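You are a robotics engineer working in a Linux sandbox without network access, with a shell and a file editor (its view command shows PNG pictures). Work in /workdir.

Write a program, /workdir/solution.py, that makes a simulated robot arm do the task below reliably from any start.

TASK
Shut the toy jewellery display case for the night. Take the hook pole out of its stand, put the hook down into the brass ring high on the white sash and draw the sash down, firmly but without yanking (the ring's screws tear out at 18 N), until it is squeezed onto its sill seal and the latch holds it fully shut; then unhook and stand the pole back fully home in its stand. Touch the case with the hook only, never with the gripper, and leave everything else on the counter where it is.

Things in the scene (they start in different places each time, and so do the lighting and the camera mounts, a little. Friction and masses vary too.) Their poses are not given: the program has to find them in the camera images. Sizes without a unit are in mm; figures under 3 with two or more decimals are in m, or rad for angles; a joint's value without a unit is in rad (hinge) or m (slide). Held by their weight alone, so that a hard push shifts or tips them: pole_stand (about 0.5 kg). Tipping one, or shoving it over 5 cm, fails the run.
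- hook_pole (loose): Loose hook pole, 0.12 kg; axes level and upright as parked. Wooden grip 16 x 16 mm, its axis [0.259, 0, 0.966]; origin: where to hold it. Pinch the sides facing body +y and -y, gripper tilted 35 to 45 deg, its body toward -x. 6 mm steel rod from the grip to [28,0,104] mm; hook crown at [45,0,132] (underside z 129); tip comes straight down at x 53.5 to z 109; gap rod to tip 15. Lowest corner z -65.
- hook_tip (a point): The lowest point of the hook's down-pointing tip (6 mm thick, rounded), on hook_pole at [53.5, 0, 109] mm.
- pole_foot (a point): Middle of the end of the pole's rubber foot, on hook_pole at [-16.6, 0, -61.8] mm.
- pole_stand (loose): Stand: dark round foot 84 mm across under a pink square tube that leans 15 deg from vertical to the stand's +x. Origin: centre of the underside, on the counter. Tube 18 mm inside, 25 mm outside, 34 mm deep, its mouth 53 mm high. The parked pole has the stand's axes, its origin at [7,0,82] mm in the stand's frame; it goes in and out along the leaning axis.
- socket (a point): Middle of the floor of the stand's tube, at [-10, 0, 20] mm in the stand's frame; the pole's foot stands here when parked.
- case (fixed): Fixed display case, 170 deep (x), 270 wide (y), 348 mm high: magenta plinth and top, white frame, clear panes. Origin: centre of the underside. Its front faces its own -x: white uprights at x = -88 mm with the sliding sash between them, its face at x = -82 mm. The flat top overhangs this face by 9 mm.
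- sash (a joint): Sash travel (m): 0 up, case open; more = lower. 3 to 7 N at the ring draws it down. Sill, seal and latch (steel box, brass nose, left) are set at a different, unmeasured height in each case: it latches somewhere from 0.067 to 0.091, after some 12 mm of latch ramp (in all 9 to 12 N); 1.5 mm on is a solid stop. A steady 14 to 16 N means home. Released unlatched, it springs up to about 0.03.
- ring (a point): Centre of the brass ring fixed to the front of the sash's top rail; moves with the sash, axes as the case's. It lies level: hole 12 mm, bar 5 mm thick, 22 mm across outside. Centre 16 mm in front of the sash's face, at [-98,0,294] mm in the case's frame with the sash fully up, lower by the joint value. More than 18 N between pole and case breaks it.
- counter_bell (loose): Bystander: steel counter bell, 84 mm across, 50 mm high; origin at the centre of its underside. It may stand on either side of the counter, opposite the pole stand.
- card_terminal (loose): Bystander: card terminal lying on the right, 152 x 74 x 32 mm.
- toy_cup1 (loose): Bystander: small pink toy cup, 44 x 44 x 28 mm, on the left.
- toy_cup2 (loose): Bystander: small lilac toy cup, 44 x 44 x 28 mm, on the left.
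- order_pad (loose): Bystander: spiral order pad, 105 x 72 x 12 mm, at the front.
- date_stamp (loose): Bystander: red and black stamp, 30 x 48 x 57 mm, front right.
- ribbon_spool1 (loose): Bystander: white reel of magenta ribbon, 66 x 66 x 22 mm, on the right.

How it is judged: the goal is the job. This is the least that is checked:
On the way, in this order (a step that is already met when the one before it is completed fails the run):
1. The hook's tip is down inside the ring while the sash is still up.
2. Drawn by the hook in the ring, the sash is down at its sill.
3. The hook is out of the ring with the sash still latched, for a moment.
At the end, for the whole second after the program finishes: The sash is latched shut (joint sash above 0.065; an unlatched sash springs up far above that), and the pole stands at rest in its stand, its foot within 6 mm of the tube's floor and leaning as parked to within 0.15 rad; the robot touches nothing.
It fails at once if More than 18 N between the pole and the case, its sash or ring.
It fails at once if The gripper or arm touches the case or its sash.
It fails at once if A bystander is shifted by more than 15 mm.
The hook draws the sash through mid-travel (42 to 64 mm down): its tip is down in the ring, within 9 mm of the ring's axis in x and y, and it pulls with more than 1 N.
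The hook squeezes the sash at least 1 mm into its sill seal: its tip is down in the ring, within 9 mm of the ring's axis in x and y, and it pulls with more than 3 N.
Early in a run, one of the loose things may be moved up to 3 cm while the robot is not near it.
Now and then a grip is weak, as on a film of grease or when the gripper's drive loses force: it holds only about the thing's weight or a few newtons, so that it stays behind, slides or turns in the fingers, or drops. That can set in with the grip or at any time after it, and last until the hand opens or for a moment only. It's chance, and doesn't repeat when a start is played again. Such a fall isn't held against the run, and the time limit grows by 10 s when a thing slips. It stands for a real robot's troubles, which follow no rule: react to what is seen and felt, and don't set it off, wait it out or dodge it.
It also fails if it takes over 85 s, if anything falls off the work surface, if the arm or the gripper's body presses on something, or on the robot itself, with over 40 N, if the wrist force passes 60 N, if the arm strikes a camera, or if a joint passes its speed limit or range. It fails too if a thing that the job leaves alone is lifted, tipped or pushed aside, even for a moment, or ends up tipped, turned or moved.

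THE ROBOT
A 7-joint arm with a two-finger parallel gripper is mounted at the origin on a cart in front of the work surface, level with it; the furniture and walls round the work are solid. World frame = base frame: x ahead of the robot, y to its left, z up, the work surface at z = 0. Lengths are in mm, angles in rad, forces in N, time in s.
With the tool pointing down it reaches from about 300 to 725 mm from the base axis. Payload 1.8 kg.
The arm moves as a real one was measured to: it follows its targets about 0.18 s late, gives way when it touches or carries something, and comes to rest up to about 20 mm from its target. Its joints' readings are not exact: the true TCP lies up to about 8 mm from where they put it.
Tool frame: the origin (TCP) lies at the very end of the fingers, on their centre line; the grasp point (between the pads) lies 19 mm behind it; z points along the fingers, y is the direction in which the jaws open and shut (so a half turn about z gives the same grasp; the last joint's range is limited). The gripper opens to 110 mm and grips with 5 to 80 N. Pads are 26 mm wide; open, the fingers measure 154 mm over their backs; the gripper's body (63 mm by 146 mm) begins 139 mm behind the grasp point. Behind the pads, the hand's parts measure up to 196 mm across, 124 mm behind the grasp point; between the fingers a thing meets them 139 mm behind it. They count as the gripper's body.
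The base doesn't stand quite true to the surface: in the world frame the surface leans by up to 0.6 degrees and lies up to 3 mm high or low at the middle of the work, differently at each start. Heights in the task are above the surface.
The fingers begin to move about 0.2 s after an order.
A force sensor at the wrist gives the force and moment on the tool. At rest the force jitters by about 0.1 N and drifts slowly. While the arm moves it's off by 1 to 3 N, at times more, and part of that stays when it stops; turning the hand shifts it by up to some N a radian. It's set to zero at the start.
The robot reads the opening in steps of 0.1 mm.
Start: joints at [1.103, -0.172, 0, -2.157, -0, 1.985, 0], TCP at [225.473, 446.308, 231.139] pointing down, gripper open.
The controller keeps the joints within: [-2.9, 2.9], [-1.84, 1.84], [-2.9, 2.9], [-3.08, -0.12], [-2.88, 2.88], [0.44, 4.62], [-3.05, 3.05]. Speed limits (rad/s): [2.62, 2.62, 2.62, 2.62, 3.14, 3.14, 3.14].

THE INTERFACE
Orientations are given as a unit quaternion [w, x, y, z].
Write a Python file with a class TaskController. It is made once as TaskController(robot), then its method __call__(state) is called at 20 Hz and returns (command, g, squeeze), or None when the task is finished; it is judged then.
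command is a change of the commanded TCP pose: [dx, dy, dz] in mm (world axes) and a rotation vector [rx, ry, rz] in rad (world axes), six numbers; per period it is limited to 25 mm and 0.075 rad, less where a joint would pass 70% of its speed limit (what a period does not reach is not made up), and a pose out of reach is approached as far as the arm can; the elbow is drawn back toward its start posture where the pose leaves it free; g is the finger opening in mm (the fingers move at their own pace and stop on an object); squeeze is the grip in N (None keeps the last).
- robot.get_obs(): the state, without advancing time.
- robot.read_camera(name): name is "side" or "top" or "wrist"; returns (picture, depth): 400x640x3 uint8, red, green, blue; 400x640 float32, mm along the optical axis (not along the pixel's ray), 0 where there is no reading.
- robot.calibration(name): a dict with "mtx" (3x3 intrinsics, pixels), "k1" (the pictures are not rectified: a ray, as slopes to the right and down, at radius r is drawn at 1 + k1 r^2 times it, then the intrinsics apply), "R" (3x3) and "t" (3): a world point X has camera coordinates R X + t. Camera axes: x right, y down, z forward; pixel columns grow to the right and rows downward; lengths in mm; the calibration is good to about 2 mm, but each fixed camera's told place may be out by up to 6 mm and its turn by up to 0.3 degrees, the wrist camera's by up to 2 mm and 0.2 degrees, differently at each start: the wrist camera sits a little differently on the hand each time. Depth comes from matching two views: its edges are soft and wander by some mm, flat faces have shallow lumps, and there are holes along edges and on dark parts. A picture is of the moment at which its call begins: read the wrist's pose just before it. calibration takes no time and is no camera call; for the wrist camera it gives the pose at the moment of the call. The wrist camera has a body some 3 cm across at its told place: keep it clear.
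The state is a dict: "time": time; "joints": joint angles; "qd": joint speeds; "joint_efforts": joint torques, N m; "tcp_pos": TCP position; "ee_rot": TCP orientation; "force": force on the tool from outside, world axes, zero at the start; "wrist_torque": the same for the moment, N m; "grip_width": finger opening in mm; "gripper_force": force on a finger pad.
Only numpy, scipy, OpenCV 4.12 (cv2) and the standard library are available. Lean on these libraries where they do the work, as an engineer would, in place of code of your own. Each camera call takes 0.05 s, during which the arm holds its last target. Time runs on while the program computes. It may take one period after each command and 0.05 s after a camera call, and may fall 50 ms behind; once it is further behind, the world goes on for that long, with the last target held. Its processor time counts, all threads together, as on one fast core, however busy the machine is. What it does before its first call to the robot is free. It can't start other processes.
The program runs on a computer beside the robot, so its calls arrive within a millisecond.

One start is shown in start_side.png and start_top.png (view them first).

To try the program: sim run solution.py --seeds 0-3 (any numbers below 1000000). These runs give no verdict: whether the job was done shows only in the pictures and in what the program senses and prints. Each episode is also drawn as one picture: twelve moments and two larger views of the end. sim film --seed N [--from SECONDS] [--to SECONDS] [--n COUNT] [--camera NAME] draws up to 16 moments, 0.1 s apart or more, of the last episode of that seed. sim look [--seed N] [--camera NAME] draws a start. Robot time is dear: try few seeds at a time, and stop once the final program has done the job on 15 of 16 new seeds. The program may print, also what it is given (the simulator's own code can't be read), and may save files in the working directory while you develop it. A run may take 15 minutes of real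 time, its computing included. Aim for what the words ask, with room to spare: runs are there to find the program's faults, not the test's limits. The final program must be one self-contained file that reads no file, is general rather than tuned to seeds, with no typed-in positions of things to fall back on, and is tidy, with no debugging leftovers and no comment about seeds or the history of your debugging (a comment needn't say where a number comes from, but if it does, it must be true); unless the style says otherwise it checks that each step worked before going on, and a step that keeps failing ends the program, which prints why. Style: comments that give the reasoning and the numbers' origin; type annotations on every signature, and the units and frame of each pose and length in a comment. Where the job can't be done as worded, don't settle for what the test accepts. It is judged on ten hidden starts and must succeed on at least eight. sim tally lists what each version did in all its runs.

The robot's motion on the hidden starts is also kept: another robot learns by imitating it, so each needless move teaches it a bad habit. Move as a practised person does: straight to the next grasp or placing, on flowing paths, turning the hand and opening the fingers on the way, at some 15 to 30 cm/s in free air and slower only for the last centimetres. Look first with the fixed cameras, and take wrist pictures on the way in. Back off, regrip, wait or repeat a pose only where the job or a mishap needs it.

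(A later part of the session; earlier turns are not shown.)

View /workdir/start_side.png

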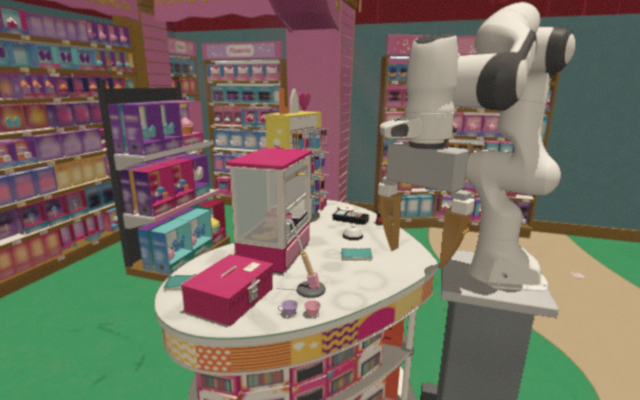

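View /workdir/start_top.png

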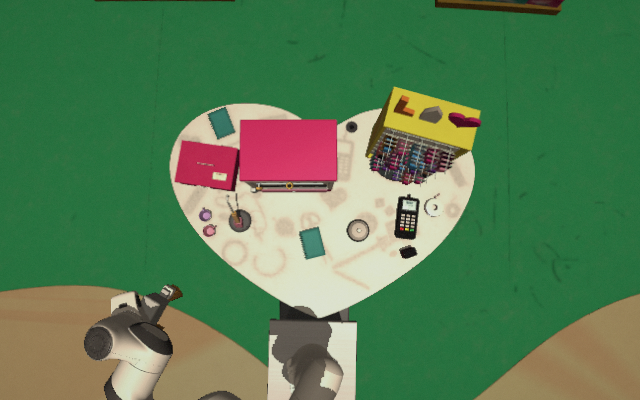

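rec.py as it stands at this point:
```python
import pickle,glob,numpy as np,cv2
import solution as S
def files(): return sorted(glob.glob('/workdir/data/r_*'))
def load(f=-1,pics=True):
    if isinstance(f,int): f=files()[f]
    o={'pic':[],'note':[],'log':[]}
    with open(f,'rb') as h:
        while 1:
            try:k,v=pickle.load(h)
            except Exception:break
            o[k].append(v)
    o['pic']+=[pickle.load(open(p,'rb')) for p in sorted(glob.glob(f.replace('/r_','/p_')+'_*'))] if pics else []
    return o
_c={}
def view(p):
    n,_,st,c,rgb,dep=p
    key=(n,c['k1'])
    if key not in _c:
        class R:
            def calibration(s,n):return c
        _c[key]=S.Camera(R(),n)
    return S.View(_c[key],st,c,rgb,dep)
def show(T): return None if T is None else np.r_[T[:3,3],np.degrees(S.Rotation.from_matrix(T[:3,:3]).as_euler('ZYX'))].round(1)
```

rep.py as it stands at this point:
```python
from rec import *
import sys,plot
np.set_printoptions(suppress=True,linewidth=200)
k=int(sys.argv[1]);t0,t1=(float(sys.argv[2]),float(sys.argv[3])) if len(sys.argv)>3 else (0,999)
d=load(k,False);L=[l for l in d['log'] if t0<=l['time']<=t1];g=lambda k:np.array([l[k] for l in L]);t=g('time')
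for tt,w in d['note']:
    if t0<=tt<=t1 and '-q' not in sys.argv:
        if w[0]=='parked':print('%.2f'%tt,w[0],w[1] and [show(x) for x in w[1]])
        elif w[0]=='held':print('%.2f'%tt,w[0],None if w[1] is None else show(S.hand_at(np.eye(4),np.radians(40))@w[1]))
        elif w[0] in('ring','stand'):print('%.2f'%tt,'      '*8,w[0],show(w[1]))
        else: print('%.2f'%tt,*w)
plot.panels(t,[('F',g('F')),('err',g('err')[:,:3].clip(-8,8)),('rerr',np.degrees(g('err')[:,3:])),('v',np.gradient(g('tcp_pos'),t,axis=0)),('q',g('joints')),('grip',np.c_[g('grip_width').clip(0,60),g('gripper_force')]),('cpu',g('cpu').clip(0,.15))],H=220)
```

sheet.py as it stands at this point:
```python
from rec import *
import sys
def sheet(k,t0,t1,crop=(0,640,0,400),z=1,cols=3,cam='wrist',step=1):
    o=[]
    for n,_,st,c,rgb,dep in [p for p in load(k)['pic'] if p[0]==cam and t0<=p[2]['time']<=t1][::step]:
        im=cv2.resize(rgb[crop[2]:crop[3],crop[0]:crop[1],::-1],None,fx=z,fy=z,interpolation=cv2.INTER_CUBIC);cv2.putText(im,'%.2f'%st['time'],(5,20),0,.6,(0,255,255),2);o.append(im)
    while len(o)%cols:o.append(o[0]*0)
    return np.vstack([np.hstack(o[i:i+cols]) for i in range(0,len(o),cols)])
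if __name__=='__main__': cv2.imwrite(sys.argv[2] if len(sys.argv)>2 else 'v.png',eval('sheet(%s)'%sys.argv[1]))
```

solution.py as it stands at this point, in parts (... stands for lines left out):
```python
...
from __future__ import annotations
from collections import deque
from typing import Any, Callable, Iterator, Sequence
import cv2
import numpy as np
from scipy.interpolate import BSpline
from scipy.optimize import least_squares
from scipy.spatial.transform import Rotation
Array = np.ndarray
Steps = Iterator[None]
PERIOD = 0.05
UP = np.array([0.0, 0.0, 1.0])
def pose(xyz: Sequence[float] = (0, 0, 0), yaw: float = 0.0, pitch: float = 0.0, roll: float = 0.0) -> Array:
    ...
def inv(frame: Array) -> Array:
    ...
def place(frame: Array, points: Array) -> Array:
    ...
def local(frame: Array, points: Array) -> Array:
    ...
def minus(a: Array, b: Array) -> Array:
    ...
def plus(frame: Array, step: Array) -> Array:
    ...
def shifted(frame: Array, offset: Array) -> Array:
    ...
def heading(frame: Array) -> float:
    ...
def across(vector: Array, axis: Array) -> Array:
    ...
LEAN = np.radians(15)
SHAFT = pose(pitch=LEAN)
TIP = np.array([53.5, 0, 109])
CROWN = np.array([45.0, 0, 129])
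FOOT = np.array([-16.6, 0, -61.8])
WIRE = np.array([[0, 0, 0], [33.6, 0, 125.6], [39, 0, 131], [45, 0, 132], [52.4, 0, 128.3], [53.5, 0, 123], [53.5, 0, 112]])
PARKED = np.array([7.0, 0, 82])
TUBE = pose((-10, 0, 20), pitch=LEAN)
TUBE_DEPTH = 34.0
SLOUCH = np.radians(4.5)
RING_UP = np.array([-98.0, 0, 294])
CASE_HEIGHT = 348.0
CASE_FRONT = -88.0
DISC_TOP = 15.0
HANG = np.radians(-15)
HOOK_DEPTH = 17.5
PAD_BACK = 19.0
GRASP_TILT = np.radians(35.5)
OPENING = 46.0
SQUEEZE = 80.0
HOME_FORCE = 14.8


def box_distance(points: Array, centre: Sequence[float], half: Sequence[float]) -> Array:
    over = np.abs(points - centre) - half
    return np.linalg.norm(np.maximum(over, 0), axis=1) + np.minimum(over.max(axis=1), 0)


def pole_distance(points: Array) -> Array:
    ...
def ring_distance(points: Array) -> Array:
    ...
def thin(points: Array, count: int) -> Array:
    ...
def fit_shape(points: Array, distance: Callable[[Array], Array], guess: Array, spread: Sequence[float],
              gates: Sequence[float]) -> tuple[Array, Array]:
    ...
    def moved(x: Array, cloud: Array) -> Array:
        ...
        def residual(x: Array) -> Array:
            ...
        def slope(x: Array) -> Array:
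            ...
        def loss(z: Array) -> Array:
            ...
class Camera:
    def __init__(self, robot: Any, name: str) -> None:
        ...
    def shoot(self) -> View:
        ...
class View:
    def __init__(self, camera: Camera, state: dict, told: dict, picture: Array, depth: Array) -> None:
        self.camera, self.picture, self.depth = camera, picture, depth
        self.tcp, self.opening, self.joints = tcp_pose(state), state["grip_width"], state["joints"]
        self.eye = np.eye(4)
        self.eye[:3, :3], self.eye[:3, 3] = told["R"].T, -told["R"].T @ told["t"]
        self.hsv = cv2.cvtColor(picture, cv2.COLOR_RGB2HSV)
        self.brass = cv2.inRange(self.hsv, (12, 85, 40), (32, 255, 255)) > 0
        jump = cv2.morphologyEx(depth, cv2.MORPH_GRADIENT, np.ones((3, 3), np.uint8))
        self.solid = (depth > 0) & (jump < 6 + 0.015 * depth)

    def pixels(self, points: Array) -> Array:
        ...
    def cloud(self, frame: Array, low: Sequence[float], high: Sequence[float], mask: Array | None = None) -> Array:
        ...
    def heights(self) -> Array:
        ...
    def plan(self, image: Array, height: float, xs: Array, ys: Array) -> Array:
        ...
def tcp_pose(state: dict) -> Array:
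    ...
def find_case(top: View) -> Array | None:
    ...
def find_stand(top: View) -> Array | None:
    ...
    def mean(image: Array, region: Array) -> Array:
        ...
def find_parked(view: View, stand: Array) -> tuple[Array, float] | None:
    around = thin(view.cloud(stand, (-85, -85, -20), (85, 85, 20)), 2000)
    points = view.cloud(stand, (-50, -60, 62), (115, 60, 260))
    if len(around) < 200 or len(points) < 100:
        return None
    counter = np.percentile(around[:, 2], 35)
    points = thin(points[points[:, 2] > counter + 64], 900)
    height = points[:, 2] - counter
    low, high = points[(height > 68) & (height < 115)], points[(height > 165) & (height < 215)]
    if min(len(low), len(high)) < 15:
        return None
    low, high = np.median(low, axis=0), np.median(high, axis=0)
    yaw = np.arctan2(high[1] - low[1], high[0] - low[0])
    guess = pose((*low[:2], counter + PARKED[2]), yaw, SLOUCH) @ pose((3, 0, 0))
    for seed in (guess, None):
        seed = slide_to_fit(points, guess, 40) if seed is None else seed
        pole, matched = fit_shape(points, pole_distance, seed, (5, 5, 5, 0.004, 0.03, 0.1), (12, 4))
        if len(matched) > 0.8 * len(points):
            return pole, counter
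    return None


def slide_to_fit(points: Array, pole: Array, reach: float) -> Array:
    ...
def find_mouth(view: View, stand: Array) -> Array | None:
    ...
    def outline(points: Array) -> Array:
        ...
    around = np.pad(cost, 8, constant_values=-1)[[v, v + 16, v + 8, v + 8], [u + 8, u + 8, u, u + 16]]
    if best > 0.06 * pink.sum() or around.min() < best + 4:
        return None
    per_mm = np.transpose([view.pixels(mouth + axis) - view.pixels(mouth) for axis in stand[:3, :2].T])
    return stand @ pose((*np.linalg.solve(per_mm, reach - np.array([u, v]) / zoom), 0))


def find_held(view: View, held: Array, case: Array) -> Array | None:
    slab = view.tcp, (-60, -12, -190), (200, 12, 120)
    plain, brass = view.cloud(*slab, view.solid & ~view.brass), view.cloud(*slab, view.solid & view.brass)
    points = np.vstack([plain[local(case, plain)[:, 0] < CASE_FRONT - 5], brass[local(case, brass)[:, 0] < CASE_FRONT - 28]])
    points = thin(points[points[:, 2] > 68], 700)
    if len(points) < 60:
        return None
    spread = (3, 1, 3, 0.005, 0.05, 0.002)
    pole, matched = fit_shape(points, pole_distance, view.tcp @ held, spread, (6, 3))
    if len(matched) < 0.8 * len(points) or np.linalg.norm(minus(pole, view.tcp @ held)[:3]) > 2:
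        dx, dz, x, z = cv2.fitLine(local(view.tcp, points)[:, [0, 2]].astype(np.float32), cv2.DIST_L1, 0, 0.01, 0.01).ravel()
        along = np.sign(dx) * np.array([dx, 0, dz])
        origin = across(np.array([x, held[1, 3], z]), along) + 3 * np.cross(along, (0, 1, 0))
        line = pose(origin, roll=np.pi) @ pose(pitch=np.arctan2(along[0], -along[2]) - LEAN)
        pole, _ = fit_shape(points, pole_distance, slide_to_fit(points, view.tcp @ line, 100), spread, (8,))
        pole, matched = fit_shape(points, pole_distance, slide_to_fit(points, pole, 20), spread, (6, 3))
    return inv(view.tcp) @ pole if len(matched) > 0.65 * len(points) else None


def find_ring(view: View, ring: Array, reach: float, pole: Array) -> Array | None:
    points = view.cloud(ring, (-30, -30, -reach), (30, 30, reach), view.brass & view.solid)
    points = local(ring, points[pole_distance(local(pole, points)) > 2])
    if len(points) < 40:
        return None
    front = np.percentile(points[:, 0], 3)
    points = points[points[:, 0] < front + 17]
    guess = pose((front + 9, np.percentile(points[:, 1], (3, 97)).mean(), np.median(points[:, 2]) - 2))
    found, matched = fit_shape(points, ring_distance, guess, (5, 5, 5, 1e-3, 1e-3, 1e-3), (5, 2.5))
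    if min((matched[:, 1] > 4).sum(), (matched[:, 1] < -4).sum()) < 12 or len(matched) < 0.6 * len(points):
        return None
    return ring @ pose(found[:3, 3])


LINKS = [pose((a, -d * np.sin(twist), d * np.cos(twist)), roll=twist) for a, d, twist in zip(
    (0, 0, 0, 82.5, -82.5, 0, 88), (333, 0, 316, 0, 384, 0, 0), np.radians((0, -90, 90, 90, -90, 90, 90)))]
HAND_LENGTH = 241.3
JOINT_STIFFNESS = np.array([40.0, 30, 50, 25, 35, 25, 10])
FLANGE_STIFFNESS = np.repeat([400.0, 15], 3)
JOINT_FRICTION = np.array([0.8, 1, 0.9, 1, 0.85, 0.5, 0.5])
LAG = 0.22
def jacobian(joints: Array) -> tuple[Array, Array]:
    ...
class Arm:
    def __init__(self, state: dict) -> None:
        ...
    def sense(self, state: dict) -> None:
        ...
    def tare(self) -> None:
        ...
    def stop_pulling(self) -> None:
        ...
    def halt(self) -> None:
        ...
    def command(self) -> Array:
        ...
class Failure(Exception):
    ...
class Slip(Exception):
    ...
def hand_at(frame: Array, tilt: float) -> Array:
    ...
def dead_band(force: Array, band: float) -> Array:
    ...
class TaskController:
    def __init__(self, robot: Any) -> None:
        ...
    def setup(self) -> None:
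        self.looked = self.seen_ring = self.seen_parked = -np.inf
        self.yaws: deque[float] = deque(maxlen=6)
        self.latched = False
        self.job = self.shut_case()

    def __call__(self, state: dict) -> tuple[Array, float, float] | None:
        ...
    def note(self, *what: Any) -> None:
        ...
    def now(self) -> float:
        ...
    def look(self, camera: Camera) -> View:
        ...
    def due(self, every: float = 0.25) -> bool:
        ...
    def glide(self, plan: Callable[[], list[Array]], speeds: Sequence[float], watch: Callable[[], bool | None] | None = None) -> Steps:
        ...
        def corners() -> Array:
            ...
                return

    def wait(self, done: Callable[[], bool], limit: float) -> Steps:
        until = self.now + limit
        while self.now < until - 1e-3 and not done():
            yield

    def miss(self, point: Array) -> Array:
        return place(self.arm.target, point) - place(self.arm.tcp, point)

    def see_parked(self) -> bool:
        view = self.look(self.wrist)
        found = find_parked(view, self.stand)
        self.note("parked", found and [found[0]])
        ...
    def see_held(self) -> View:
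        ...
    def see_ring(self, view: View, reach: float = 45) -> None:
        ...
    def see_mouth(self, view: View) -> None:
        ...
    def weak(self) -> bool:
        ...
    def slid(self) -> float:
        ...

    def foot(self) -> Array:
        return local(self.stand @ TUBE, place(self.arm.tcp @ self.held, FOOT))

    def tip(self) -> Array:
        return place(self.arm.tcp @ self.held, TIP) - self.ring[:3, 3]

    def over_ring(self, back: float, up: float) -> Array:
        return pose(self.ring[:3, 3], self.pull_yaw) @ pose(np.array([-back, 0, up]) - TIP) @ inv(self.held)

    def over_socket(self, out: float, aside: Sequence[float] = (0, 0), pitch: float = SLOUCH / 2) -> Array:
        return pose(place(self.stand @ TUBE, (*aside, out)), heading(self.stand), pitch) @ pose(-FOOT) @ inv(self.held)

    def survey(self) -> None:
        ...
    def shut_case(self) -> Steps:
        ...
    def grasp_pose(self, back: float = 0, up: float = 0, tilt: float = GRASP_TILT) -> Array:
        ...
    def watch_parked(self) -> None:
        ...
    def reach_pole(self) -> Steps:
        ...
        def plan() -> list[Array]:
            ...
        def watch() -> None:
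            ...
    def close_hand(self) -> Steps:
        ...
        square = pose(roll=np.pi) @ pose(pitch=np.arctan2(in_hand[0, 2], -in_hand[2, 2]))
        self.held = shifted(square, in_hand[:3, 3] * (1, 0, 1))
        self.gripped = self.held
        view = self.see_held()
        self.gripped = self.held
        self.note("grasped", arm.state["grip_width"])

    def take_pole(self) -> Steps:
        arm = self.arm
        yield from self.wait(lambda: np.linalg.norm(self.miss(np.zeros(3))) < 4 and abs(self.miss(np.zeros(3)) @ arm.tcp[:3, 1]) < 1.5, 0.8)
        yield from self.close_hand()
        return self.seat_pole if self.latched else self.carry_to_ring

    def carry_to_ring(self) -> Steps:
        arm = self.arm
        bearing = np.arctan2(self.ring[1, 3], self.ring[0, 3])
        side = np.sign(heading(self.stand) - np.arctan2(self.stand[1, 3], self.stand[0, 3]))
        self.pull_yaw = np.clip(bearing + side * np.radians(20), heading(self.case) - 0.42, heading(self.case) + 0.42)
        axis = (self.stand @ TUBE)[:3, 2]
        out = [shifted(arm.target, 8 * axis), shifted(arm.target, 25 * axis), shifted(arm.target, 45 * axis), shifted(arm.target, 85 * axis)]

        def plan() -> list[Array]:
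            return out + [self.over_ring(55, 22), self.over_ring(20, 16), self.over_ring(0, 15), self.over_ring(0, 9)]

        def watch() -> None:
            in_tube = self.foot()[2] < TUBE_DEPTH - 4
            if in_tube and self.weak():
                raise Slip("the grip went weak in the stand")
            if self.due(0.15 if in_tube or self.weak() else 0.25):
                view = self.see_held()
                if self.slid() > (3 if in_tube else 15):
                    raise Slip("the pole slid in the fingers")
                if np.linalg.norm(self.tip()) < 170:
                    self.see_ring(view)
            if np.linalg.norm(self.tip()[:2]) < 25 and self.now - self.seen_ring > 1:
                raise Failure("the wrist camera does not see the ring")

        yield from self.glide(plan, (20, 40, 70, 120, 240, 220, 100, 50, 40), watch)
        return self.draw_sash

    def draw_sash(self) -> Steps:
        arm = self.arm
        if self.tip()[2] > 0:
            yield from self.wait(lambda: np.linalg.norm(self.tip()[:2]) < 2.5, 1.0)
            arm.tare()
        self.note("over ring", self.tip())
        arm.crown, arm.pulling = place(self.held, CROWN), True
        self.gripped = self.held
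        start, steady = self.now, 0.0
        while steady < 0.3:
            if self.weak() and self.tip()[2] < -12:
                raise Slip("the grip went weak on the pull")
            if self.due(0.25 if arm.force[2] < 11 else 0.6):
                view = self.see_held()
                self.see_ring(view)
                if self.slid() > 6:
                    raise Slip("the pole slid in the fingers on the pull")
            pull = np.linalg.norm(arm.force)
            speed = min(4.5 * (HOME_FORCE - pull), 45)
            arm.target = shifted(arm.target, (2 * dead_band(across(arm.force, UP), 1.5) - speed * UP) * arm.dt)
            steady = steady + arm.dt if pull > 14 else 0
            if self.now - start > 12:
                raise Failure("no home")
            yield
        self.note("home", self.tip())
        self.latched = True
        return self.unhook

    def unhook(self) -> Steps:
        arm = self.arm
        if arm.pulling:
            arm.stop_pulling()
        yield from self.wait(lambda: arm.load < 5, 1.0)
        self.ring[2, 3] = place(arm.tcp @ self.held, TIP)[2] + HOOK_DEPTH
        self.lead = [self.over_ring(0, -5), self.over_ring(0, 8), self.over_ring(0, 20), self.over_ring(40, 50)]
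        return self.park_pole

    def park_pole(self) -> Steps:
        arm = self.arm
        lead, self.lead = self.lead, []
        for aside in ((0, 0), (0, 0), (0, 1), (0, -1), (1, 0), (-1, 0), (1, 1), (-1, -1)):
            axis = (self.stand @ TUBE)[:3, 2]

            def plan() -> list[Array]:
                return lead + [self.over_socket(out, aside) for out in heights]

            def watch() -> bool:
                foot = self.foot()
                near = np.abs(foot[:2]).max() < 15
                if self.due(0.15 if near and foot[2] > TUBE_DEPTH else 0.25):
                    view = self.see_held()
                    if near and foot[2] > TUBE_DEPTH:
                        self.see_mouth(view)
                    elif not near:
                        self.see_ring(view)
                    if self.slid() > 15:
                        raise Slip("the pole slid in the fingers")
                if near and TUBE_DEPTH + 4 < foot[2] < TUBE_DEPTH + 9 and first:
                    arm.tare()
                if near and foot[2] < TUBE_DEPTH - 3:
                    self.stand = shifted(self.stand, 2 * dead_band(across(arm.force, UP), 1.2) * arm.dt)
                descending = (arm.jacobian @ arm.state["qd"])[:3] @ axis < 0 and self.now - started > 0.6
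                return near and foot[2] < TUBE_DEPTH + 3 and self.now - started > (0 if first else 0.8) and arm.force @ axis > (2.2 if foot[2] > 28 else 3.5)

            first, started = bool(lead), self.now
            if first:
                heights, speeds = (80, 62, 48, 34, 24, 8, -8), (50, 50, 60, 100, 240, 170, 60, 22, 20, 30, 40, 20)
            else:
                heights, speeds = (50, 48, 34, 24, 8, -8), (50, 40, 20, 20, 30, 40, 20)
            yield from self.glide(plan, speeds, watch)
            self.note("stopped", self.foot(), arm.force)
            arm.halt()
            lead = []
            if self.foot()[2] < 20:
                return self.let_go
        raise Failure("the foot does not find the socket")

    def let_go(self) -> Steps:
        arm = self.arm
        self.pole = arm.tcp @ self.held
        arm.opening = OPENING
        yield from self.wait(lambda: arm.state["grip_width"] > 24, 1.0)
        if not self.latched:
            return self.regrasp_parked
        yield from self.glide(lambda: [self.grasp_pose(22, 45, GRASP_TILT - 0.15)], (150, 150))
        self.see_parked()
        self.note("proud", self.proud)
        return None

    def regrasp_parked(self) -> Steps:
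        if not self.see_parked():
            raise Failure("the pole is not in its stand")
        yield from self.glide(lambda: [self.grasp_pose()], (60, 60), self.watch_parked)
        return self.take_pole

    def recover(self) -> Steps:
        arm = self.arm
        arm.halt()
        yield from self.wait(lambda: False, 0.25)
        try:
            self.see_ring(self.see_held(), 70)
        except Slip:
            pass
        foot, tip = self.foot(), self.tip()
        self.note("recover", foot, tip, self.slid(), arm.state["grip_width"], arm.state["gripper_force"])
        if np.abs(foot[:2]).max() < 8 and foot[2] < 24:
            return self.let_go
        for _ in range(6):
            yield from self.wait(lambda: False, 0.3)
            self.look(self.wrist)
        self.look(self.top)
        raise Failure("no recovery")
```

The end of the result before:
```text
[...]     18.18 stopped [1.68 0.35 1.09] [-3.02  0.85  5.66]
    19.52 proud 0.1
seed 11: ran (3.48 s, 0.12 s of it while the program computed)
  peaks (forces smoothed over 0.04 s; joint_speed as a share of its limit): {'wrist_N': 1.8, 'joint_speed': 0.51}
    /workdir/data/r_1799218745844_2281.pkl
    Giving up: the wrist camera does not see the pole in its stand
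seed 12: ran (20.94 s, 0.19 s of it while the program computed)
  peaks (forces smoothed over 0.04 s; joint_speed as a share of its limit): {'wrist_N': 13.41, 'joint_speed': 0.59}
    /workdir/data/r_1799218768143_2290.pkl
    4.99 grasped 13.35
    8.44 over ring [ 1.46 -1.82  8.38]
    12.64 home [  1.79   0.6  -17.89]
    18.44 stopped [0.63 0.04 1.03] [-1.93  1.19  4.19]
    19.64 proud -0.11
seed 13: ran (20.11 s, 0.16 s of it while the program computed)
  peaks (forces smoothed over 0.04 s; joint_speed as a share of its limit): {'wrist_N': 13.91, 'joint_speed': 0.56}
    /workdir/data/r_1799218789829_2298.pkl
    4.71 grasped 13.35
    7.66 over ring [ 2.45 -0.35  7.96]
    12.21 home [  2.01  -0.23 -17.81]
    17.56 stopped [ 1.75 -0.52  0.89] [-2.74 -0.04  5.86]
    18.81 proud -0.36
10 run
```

```bash
cd /workdir; python3 - <<'E'
from rec import *
F=files()
for key in ('_2260','_2281'):
    print([i-len(F) for i,f in enumerate(F) if key in f])
E
python3 rep.py -5 | grep -v held; python3 rep.py -3; python3 sheet.py "-5,4.5,9" v.png;  python3 sheet.py "-3,0,9" v2.png; python3 sheet.py "-3,0,9,cam='top',cols=1,z=2" v3.png
```

View /workdir/v.png

View /workdir/v2.png

```text
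[-5]
[-3]
0.75 parked [array([484. , 268.5,  89.5, -13.5,   3. ,   0.2])]
1.05 parked [array([483.6, 266.6,  89.5, -11.3,   3.5,   0.3])]
1.35 parked [array([482.4, 264.9,  88.5, -10.5,   3.9,  -0.1])]
1.65 parked [array([480.9, 264.5,  88.4, -10.1,   4.3,   0.2])]
1.95 parked [array([480. , 263.2,  87.5, -10.2,   4. ,  -0. ])]
2.25 parked [array([477.9, 265. ,  87. ,  -9.9,   4.7,   0.2])]
2.55 parked [array([476.7, 266. ,  86.5,  -9.7,   4.5,   0.1])]
2.85 parked [array([476. , 266.3,  86.1, -11. ,   4.6,  -0.1])]
3.50 grasped 13.35
5.20                                                  ring None
5.50                                                  ring None
5.80                                                  ring None
0.82 parked None
1.12 parked [array([536.7, 277.6,  84.8,   2.1,   3.2,  -0. ])]
1.43 parked None
1.73 parked None
2.02 parked None
```

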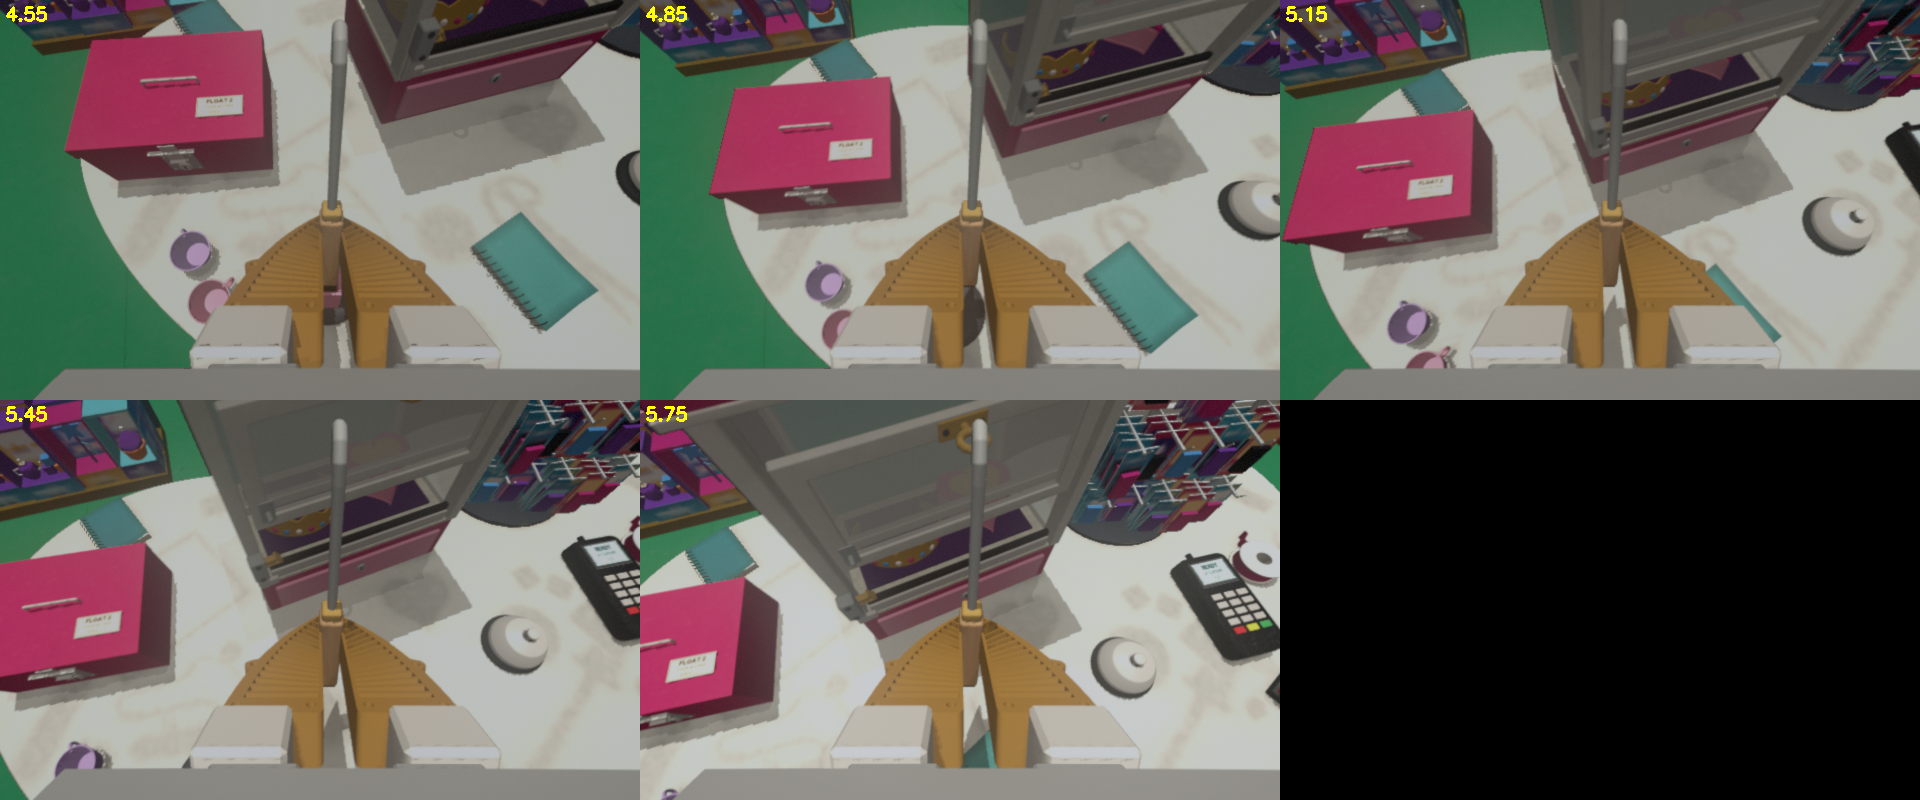

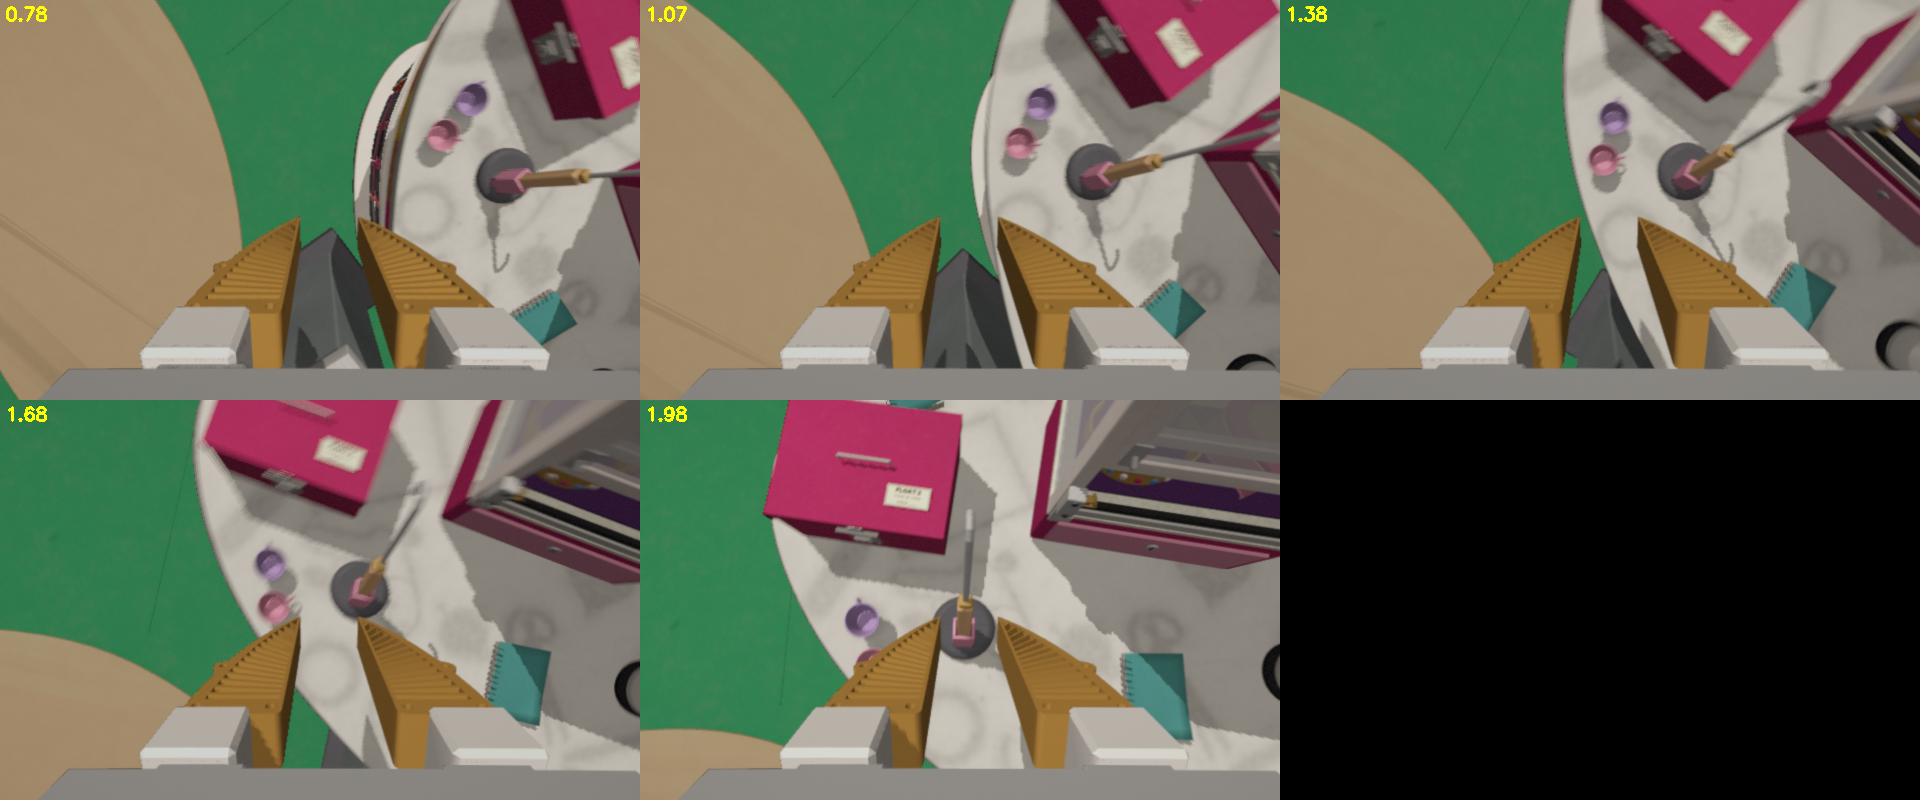

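```bash
cd /workdir; python3 - <<'E'
s=open('solution.py').read()
s=s.replace("points = view.cloud(stand, (-50, -60, 62), (115, 60, 260))","points = view.cloud(stand @ TUBE, (-50, -55, 30), (60, 55, 250), view.solid & ~view.magenta)")
s=s.replace("        jump = cv2.morph","        self.magenta = cv2.inRange(self.hsv, (155, 130, 20), (180, 255, 255)) > 0\n        jump = cv2.morph")
s=s.replace("        if len(matched) > 0.8 * len(points):\n            return pole, counter","        if len(matched) > max(0.5 * len(points), 0.8 * (pole_distance(local(pole, points)) < 15).sum()):\n            return pole, counter")
i=s.index("def find_held");j=s.index("    if len(points) < 60:")
s=s[:i]+'''def pole_points(view: View, case: Array, width: float) -> Array:
    slab = view.tcp, (-60, -width, -190), (200, width, 120)
    plain, brass = view.cloud(*slab, view.solid & ~view.brass), view.cloud(*slab, view.solid & view.brass)
    ring = (local(case, brass)[:, 0] > CASE_FRONT - 28) & (brass[:, 2] > view.tcp[2, 3] + 55)
    points = np.vstack([plain, brass[~ring]])
    return thin(points[(local(case, points)[:, 0] < CASE_FRONT - 5) & (points[:, 2] > 68)], 700)


def find_hanging(view: View, guess: Array, case: Array) -> Array | None:
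    points = pole_points(view, case, 30)
    pole, matched = fit_shape(points, pole_distance, guess, (5, 5, 3, 0.03, 0.1, 0.1), (20, 8, 3))
    return pole if len(matched) > max(60, 0.65 * len(points)) else None


def find_held(view: View, held: Array, case: Array) -> Array | None:
    points = pole_points(view, case, 12)
'''+s[j:]
i=s.index("    guess = pose((front + 9");j=s.index("LINKS =")
s=s[:i]+'''    tries = np.mgrid[-4:4.1:2, -8:8.1:2, 0:1].reshape(3, -1).T + (front + 9, np.median(points[:, 1]), np.median(points[:, 2]) - 2)
    cost = np.minimum(np.abs(ring_distance((thin(points, 150) - tries[:, None]).reshape(-1, 3))), 3).reshape(len(tries), -1).sum(axis=1)
    found, matched = fit_shape(points, ring_distance, pose(tries[cost.argmin()]), (5, 5, 5, 1e-3, 1e-3, 1e-3), (4, 2.5))
    arcs = np.histogram(np.arctan2(matched[:, 1], matched[:, 0]), 12, (-np.pi, np.pi))[0]
    if (arcs >= 3).sum() < 5 or len(matched) < 0.6 * len(points):
        return None
    return ring @ pose(found[:3, 3])


'''+s[j:]
i=s.index("    def take_pole")
s=s[:i]+'''    def take_pole(self) -> Steps:
        arm = self.arm
        yield from self.wait(lambda: np.linalg.norm(self.miss()) < 4 and abs(self.miss() @ arm.tcp[:3, 1]) < 1.5, 0.8)
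        yield from self.close_hand()
        return self.seat_pole if self.latched else self.carry_to_ring

    def carry_to_ring(self) -> Steps:
        arm = self.arm
        bearing = np.arctan2(self.ring[1, 3], self.ring[0, 3])
        side = np.sign(heading(self.stand) - np.arctan2(self.stand[1, 3], self.stand[0, 3]))
        self.pull_yaw = np.clip(bearing + side * np.radians(20), heading(self.case) - 0.42, heading(self.case) + 0.42)
        axis = (self.stand @ TUBE)[:3, 2]
        lead = [shifted(arm.target, out * axis) for out in (8, 25, 45, 105)]
        return (yield from self.hook_ring(lambda: lead + [self.over_ring(70, 42)], (20, 40, 70, 130, 250, 220)))

    def hook_ring(self, lead: Callable[[], list[Array]], speeds: Sequence[float]) -> Steps:
        def watch() -> bool:
            foot = self.foot()
            in_tube = foot[2] < TUBE_DEPTH - 4 and np.abs(foot[:2]).max() < 10
            if in_tube and self.weak():
                raise Slip("the grip went weak in the stand")
            near = np.linalg.norm(self.tip()) < 120
            if self.due(0.15 if in_tube or near else 0.25):
                view = self.see_held()
                if self.slid() > (3 if in_tube else 15):
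                    raise Slip("the pole slid in the fingers")
                if near:
                    self.see_ring(view)
            return np.linalg.norm(self.tip()[:2]) < 30 and self.now - self.seen_ring > 1

        for _ in range(3):
            yield from self.glide(lambda: lead() + [self.over_ring(22, 18), self.over_ring(0, 15), self.over_ring(0, 9)],
                                  (*speeds, 100, 50, 40), watch)
            if self.now - self.seen_ring < 1.5:
                return self.draw_sash
            lead, speeds = lambda: [self.over_ring(80, 30, 30)], (100, 100)
        raise Failure("the wrist camera does not see the ring")

    def draw_sash(self) -> Steps:
        arm = self.arm
        if self.tip()[2] > 0:
            yield from self.wait(lambda: np.linalg.norm(self.tip()[:2]) < 2.5, 1.0)
            arm.tare()
        self.note("over ring", self.tip())
        self.pulls += 1
        if self.pulls > 6:
            raise Failure("the hook does not draw the sash home")
        arm.crown, arm.pulling = place(self.held, CROWN), True
        self.gripped = self.held
        start, steady, caught = self.now, 0.0, False
        while steady < 0.3:
            if self.weak() and self.tip()[2] < -12:
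                raise Slip("the grip went weak on the pull")
            if self.due(0.25 if arm.force[2] < 11 else 0.45):
                view = self.see_held()
                self.see_ring(view)
                if self.slid() > 6:
                    raise Slip("the pole slid in the fingers on the pull")
                tip = place(view.tcp @ self.held, TIP) - self.ring[:3, 3]
                if self.seen_ring == self.now and (np.hypot(*tip[:2]) > 7 and tip[2] < 0 or tip[2] > -10 and arm.force[2] > 3.5):
                    print(f"{self.now:.1f} s: the tip missed the ring's hole")
                    arm.halt()
                    back = shifted(arm.target, (15 - tip[2]) * UP)
                    return (yield from self.hook_ring(lambda: [back], (50, 50)))
            pull = np.linalg.norm(arm.force)
            speed = min(4.5 * (HOME_FORCE - pull), 45)
            arm.target = shifted(arm.target, (2 * dead_band(across(arm.force, UP), 1.5) - speed * UP) * arm.dt)
            steady = steady + arm.dt if pull > 14 else 0
            if self.now - start > 12 or place(arm.tcp @ self.held, TIP)[2] < self.stand[2, 3] + RING_UP[2] - 91 - HOOK_DEPTH - 15:
                raise Failure("the sash does not come home")
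            yield
        self.note("home", self.tip())
        self.ring[2, 3] = self.home = place(arm.tcp @ self.held, TIP)[2] + HOOK_DEPTH
        self.latched = True
        arm.stop_pulling()
        yield from self.wait(lambda: arm.load < 5, 1.0)
        return self.unhook

    def unhook(self) -> Steps:
        lead = [self.over_ring(0, -5), self.over_ring(0, 8), self.over_ring(0, 20), self.over_ring(40, 50)]
        return (yield from self.park_pole(lead, (50, 50, 60, 100, 240)))

    def park_pole(self, lead: list[Array], lead_speeds: Sequence[float]) -> Steps:
        arm = self.arm
        heights, speeds = (80, 62, 48, 34, 24, 8, -8), (*lead_speeds, 170, 60, 22, 20, 30, 35, 15)
        for aside in SEARCH:
            yield from self.lower_pole(lambda: lead + [self.over_socket(out, aside) for out in heights], speeds)
            if self.foot()[2] < TUBE_DEPTH - 10:
                return self.let_go
            lead, heights, speeds = [], (50, 48, 34, 24, 8, -8), (50, 40, 20, 20, 30, 35, 15)
        raise Failure("the foot does not find the socket")

    def seat_pole(self) -> Steps:
        axis = (self.stand @ TUBE)[:3, 2]
        floor = shifted(self.arm.target, -(self.foot()[2] + 4) * axis)
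        yield from self.lower_pole(lambda: [floor], (30, 30))
        return self.let_go

    def lower_pole(self, plan: Callable[[], list[Array]], speeds: Sequence[float]) -> Steps:
        arm = self.arm
        axis = (self.stand @ TUBE)[:3, 2]
        aim = [arm.target[2, 3]]

        def watch() -> bool:
            foot, tip = self.foot(), self.tip()
            over, hooked = np.abs(foot[:2]).max() < 15, np.hypot(*tip[:2]) < 8 and tip[2] < 0
            if hooked and self.weak():
                raise Slip("the grip went weak in the ring")
            if self.due(0.15 if over and foot[2] > TUBE_DEPTH else 0.25):
                view = self.see_held()
                if over and foot[2] > TUBE_DEPTH:
                    self.see_mouth(view)
                elif np.linalg.norm(tip) < 100:
                    self.see_ring(view)
                    if self.latched and self.ring[2, 3] > self.home + 8:
                        self.latched = False
                        raise Slip("the sash did not stay latched")
                if hooked and self.slid() > 6:
                    raise Slip("the pole slid in the fingers in the ring")
            sinking, aim[0] = arm.target[2, 3] < aim[0], arm.target[2, 3]
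            if not (over and sinking):
                return False
            if TUBE_DEPTH + 4 < foot[2] < TUBE_DEPTH + 9:
                arm.tare()
            if foot[2] < TUBE_DEPTH - 3:
                self.stand = shifted(self.stand, 2 * dead_band(across(arm.force, UP), 1.2) * arm.dt)
            return foot[2] < TUBE_DEPTH + 4 and arm.force @ axis > (2.2 if foot[2] > TUBE_DEPTH - 6 else 3)

        yield from self.glide(plan, speeds, watch)
        self.note("stopped", self.foot(), arm.force)
        arm.halt()

    def let_go(self) -> Steps:
        arm = self.arm
        arm.opening = OPENING
        yield from self.wait(lambda: arm.state["grip_width"] > 24, 1.0)
        if self.latched:
            grip = pose(place(arm.target, (0, 0, -PAD_BACK)), heading(self.stand))
            yield from self.glide(lambda: [hand_at(grip @ pose((-20, 0, 40)), GRASP_TILT - 0.12)], (150, 150))
        else:
            yield from self.wait(lambda: False, 0.2)
        if not any(self.see_parked() for _ in range(3)):
            raise Failure("the pole is not in its stand")
        self.note("proud", self.proud)
        if self.latched and self.proud < 3.5:
            return None
        yield from self.glide(lambda: [self.grasp_pose()], (80, 60), self.watch_parked)
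        return self.take_pole

    def hanging(self, yaw: float) -> Array:
        return pose(self.ring[:3, 3], yaw) @ pose((-8.5, 0, 2.5), pitch=HANG) @ pose(-CROWN)

    def clear_of_case(self, hand: Array) -> Array:
        corners = place(hand, [(x, y, 0) for x in (-8, 8) for y in (-22, 22)])
        return shifted(hand, -max(0, local(self.case, corners)[:, 0].max() - (self.ring_x() + 4)) * self.case[:3, 0])

    def ring_x(self) -> float:
        return local(self.case, self.ring[:3, 3])[0]

    def regrip_on_ring(self) -> Steps:
        arm = self.arm
        yaw = heading(self.case) + 0.3 * (self.pull_yaw - heading(self.case))

        def watch() -> None:
            if self.due():
                view = self.look(self.wrist)
                held = find_held(view, self.held, self.case)
                self.note("held", held)
                if held is not None:
                    self.held = held
                self.see_ring(view)

        if arm.state["grip_width"] > 8:
            arm.pulling = arm.force[2] > 2
            until = self.now + 3
            while arm.force[2] > 2 and self.now < until:
                watch()
                arm.target = shifted(arm.target, min(12 * arm.force[2] - 10, 60) * UP * arm.dt)
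                yield
            arm.halt()
            self.note("eased", self.tip(), arm.force)
            in_hand = self.held
            yield from self.glide(lambda: [self.clear_of_case(self.hanging(yaw) @ inv(in_hand))], (80, 50), watch)
            yield from self.wait(lambda: np.linalg.norm(self.miss()) < 3, 0.6)
            self.note("hung", self.tip(), arm.force)
        arm.opening = 32
        yield from self.wait(lambda: arm.state["grip_width"] > 28, 1.0)
        self.pole = self.hanging(yaw)
        self.seen_parked = -np.inf

        def see() -> None:
            if self.due(0.15):
                view = self.look(self.wrist)
                pole = find_hanging(view, self.pole, self.case)
                self.note("parked", pole is not None and [pole] or None)
                if pole is not None:
                    self.pole, self.seen_parked = pole, self.now
                    self.held = inv(view.tcp) @ pole
                    self.see_ring(view)

        def grasp() -> Array:
            return self.clear_of_case(hand_at(pose(self.pole[:3, 3], yaw, HANG), GRASP_TILT) @ pose((0, 0, -4)))

        yield from self.glide(lambda: [grasp()], (60, 40), see)
        yield from self.wait(lambda: see() or np.linalg.norm(self.miss()) < 2.5, 0.8)
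        if self.now - self.seen_parked > 1:
            raise Failure("the pole is not hanging in the ring")
        self.note("tips", local(self.case, arm.tcp[:3, 3])[0] - self.ring_x())
        yield from self.close_hand()
        arm.zero = arm.zero - POLE_WEIGHT * UP
        yield from self.glide(lambda: [self.over_ring(0, -HOOK_DEPTH + 2)], (80, 60), watch)
        return self.unhook if self.latched else self.draw_sash

    def recover(self) -> Steps:
        arm = self.arm
        was_hooked = np.hypot(*self.tip()[:2]) < 15 and self.tip()[2] < 0 or arm.pulling
        arm.halt()
        yield from self.wait(lambda: False, 0.2)
        view = self.look(self.wrist)
        held = find_held(view, self.held, self.case)
        if held is not None:
            self.held = held
        self.see_ring(view, 70)
        foot, tip = self.foot(), self.tip()
        self.note("recover", held is not None, foot, tip, self.slid(), arm.state["grip_width"], arm.state["gripper_force"])
        if np.abs(foot[:2]).max() < 8 and foot[2] < TUBE_DEPTH - 2:
            return self.seat_pole if held is not None and foot[2] > 10 else self.let_go
        if was_hooked and (held is None or tip[2] < 0):
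            return self.regrip_on_ring
        if held is not None and arm.state["grip_width"] > 1.5:
            away = [shifted(arm.target, 25 * UP - 30 * self.case[:3, 0])] if np.linalg.norm(tip) < 80 else []
            return (yield from self.park_pole(away, (100, 150)[:len(away) + 1]))
        for _ in range(4):
            yield from self.wait(lambda: False, 0.3)
            self.look(self.wrist)
        self.look(self.top)
        raise Failure("the pole fell")
'''
s=s.replace('''    def miss(self, point: Array) -> Array:
        return place(self.arm.target, point) - place(self.arm.tcp, point)''','''    def miss(self) -> Array:
        return self.arm.target[:3, 3] - self.arm.tcp[:3, 3]''')
s=s.replace("def over_ring(self, back: float, up: float)","def over_ring(self, back: float, up: float, left: float = 0.0)").replace("[-back, 0, up]","[-back, left, up]")
s=s.replace("        self.latched = False\n        self.job","        self.latched, self.pulls = False, 0\n        self.job")
s=s.replace("SQUEEZE = 80.0\n","SQUEEZE = 80.0\nPOLE_WEIGHT = 1.2\nSEARCH = [(0, 0), (0, 0)] + [(0.7 * np.sqrt(k) * np.cos(2.4 * k), 0.7 * np.sqrt(k) * np.sin(2.4 * k)) for k in range(2, 16)]\n")
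open('solution.py','w').write(s)
E
cat > t12.py <<'E'
from rec import *
import sys,time
np.set_printoptions(suppress=True,linewidth=200)
for k in range(-14,0):
  d=load(k);top=view(d['pic'][0]);case=S.find_case(top);st=S.find_stand(top);H=[(t,w[1]) for t,w in d['note'] if w[0]=='held'];tg=H[0][0] if H else 99
  gf=np.array([l['gripper_force'] for l in d['log'] if tg<l['time']<H[-1][0]]) if H else np.zeros(1)
  a='';b='';ring=case@S.pose(S.RING_UP);R=[]
  for p in d['pic'][1:]:
    t=p[2]['time'];v=view(p)
    if t<tg-.1:
        r=S.find_parked(v,st);a+='+' if r else '-'
    elif tg+1<t<tg+5:
        r=S.find_ring(v,ring,45,v.tcp@H[0][1]);b+='-' if r is None else '+'
        if r is not None: ring=r;R.append(S.local(case,r[:3,3])-[0,0,0])
  print(k,show(case)[:4],show(st)[:4],a,b,np.round(R[:1]+R[2:3],1).ravel(),gf.min())
E
python3 t12.py
```

```text
-14 [721.6  92.8   0.    7.7] [ 472.  -177.     0.     4.3] ++++++++ ----++++++++++ [-92.9  -4.4 295.6 -92.4  -4.9 295.3] 79.60592616177792
-13 [715.1  25.9   0.   -6.9] [ 499.  -165.     0.    -6.3] +++++++++++ ---++++++++++ [-100.7    1.2  275.9 -100.     2.1  277.9] 79.86069048146248
-12 [699.3  16.2   0.    1.4] [ 463.  -189.     0.     2.5] ++++++++ ---+++++++++++ [-94.7   6.9 290.8 -93.6   6.5 291.3] 79.86449541421003
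-11 [734.   22.4   0.   -8.3] [ 511.  -156.     0.    -9.9] +++++++++++ --++++++++++++ [-101.9    3.   281.8 -100.4    3.4  283.4] 79.94098656661663
-10 [728.1  28.9   0.   -2. ] [493. 246.   0.   8.] -+++++++++ ----++++++++++ [-95.2   5.8 301.9 -95.4   4.5 301.3] 79.99803884025823
-9 [736.3  70.1   0.   -3.8] [460.  297.    0.   -1.6] -+++++++ ---++++++++++ [-89.4   4.  292.2 -90.1   2.9 291.3] 79.99801381782163
-8 [729.   78.5   0.   -4.7] [ 478.  -159.     0.     0.7] ++++++++++ --+++++++++++ [-97.4   4.2 277.9 -96.5   4.7 280.7] 79.93785719680545
-7 [741.   46.6   0.   -7.1] [ 490.  -183.     0.    -7.3] +++++++++ ---++++++++++ [-88.8   5.  279.3 -88.    5.9 280.4] 79.77773213681303
-6 [714.7  87.4   0.    5. ] [466.  267.    0.   -7.3] ++++++++ ---++++++++++ [-92.2   6.4 293.5 -92.7   5.3 292.8] 79.82187948626233
-5 [748.8  28.6   0.    4.5] [469.  267.    0.   -5.3] ++++++++ ----+ [-99.    0.8 292.7] 79.9718296210358
-4 [747.4  19.3   0.   -6.3] [ 490.  -198.     0.    -6.4] +++++++++ ----++++++++++ [-95.4   2.8 296.1 -94.4   2.5 295.9] 79.79686639220745
-3 [695.   44.9   0.   -7.9] [505.  270.    0.   19.7] -++++  [] 0.0
-2 [708.4  90.2   0.   -5.5] [ 478.  -192.     0.     6.1] ++++++++ ----+++++++++ [-95.    0.4 291.5 -94.3   0.4 291.9] 79.60513029516733
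-1 [746.2  76.9   0.   -3.7] [ 469. -150.    0.    3.] ++++++++ ---++++++++++ [-98.4   1.8 288.9 -97.9   1.9 289.1] 79.78831532524796
```

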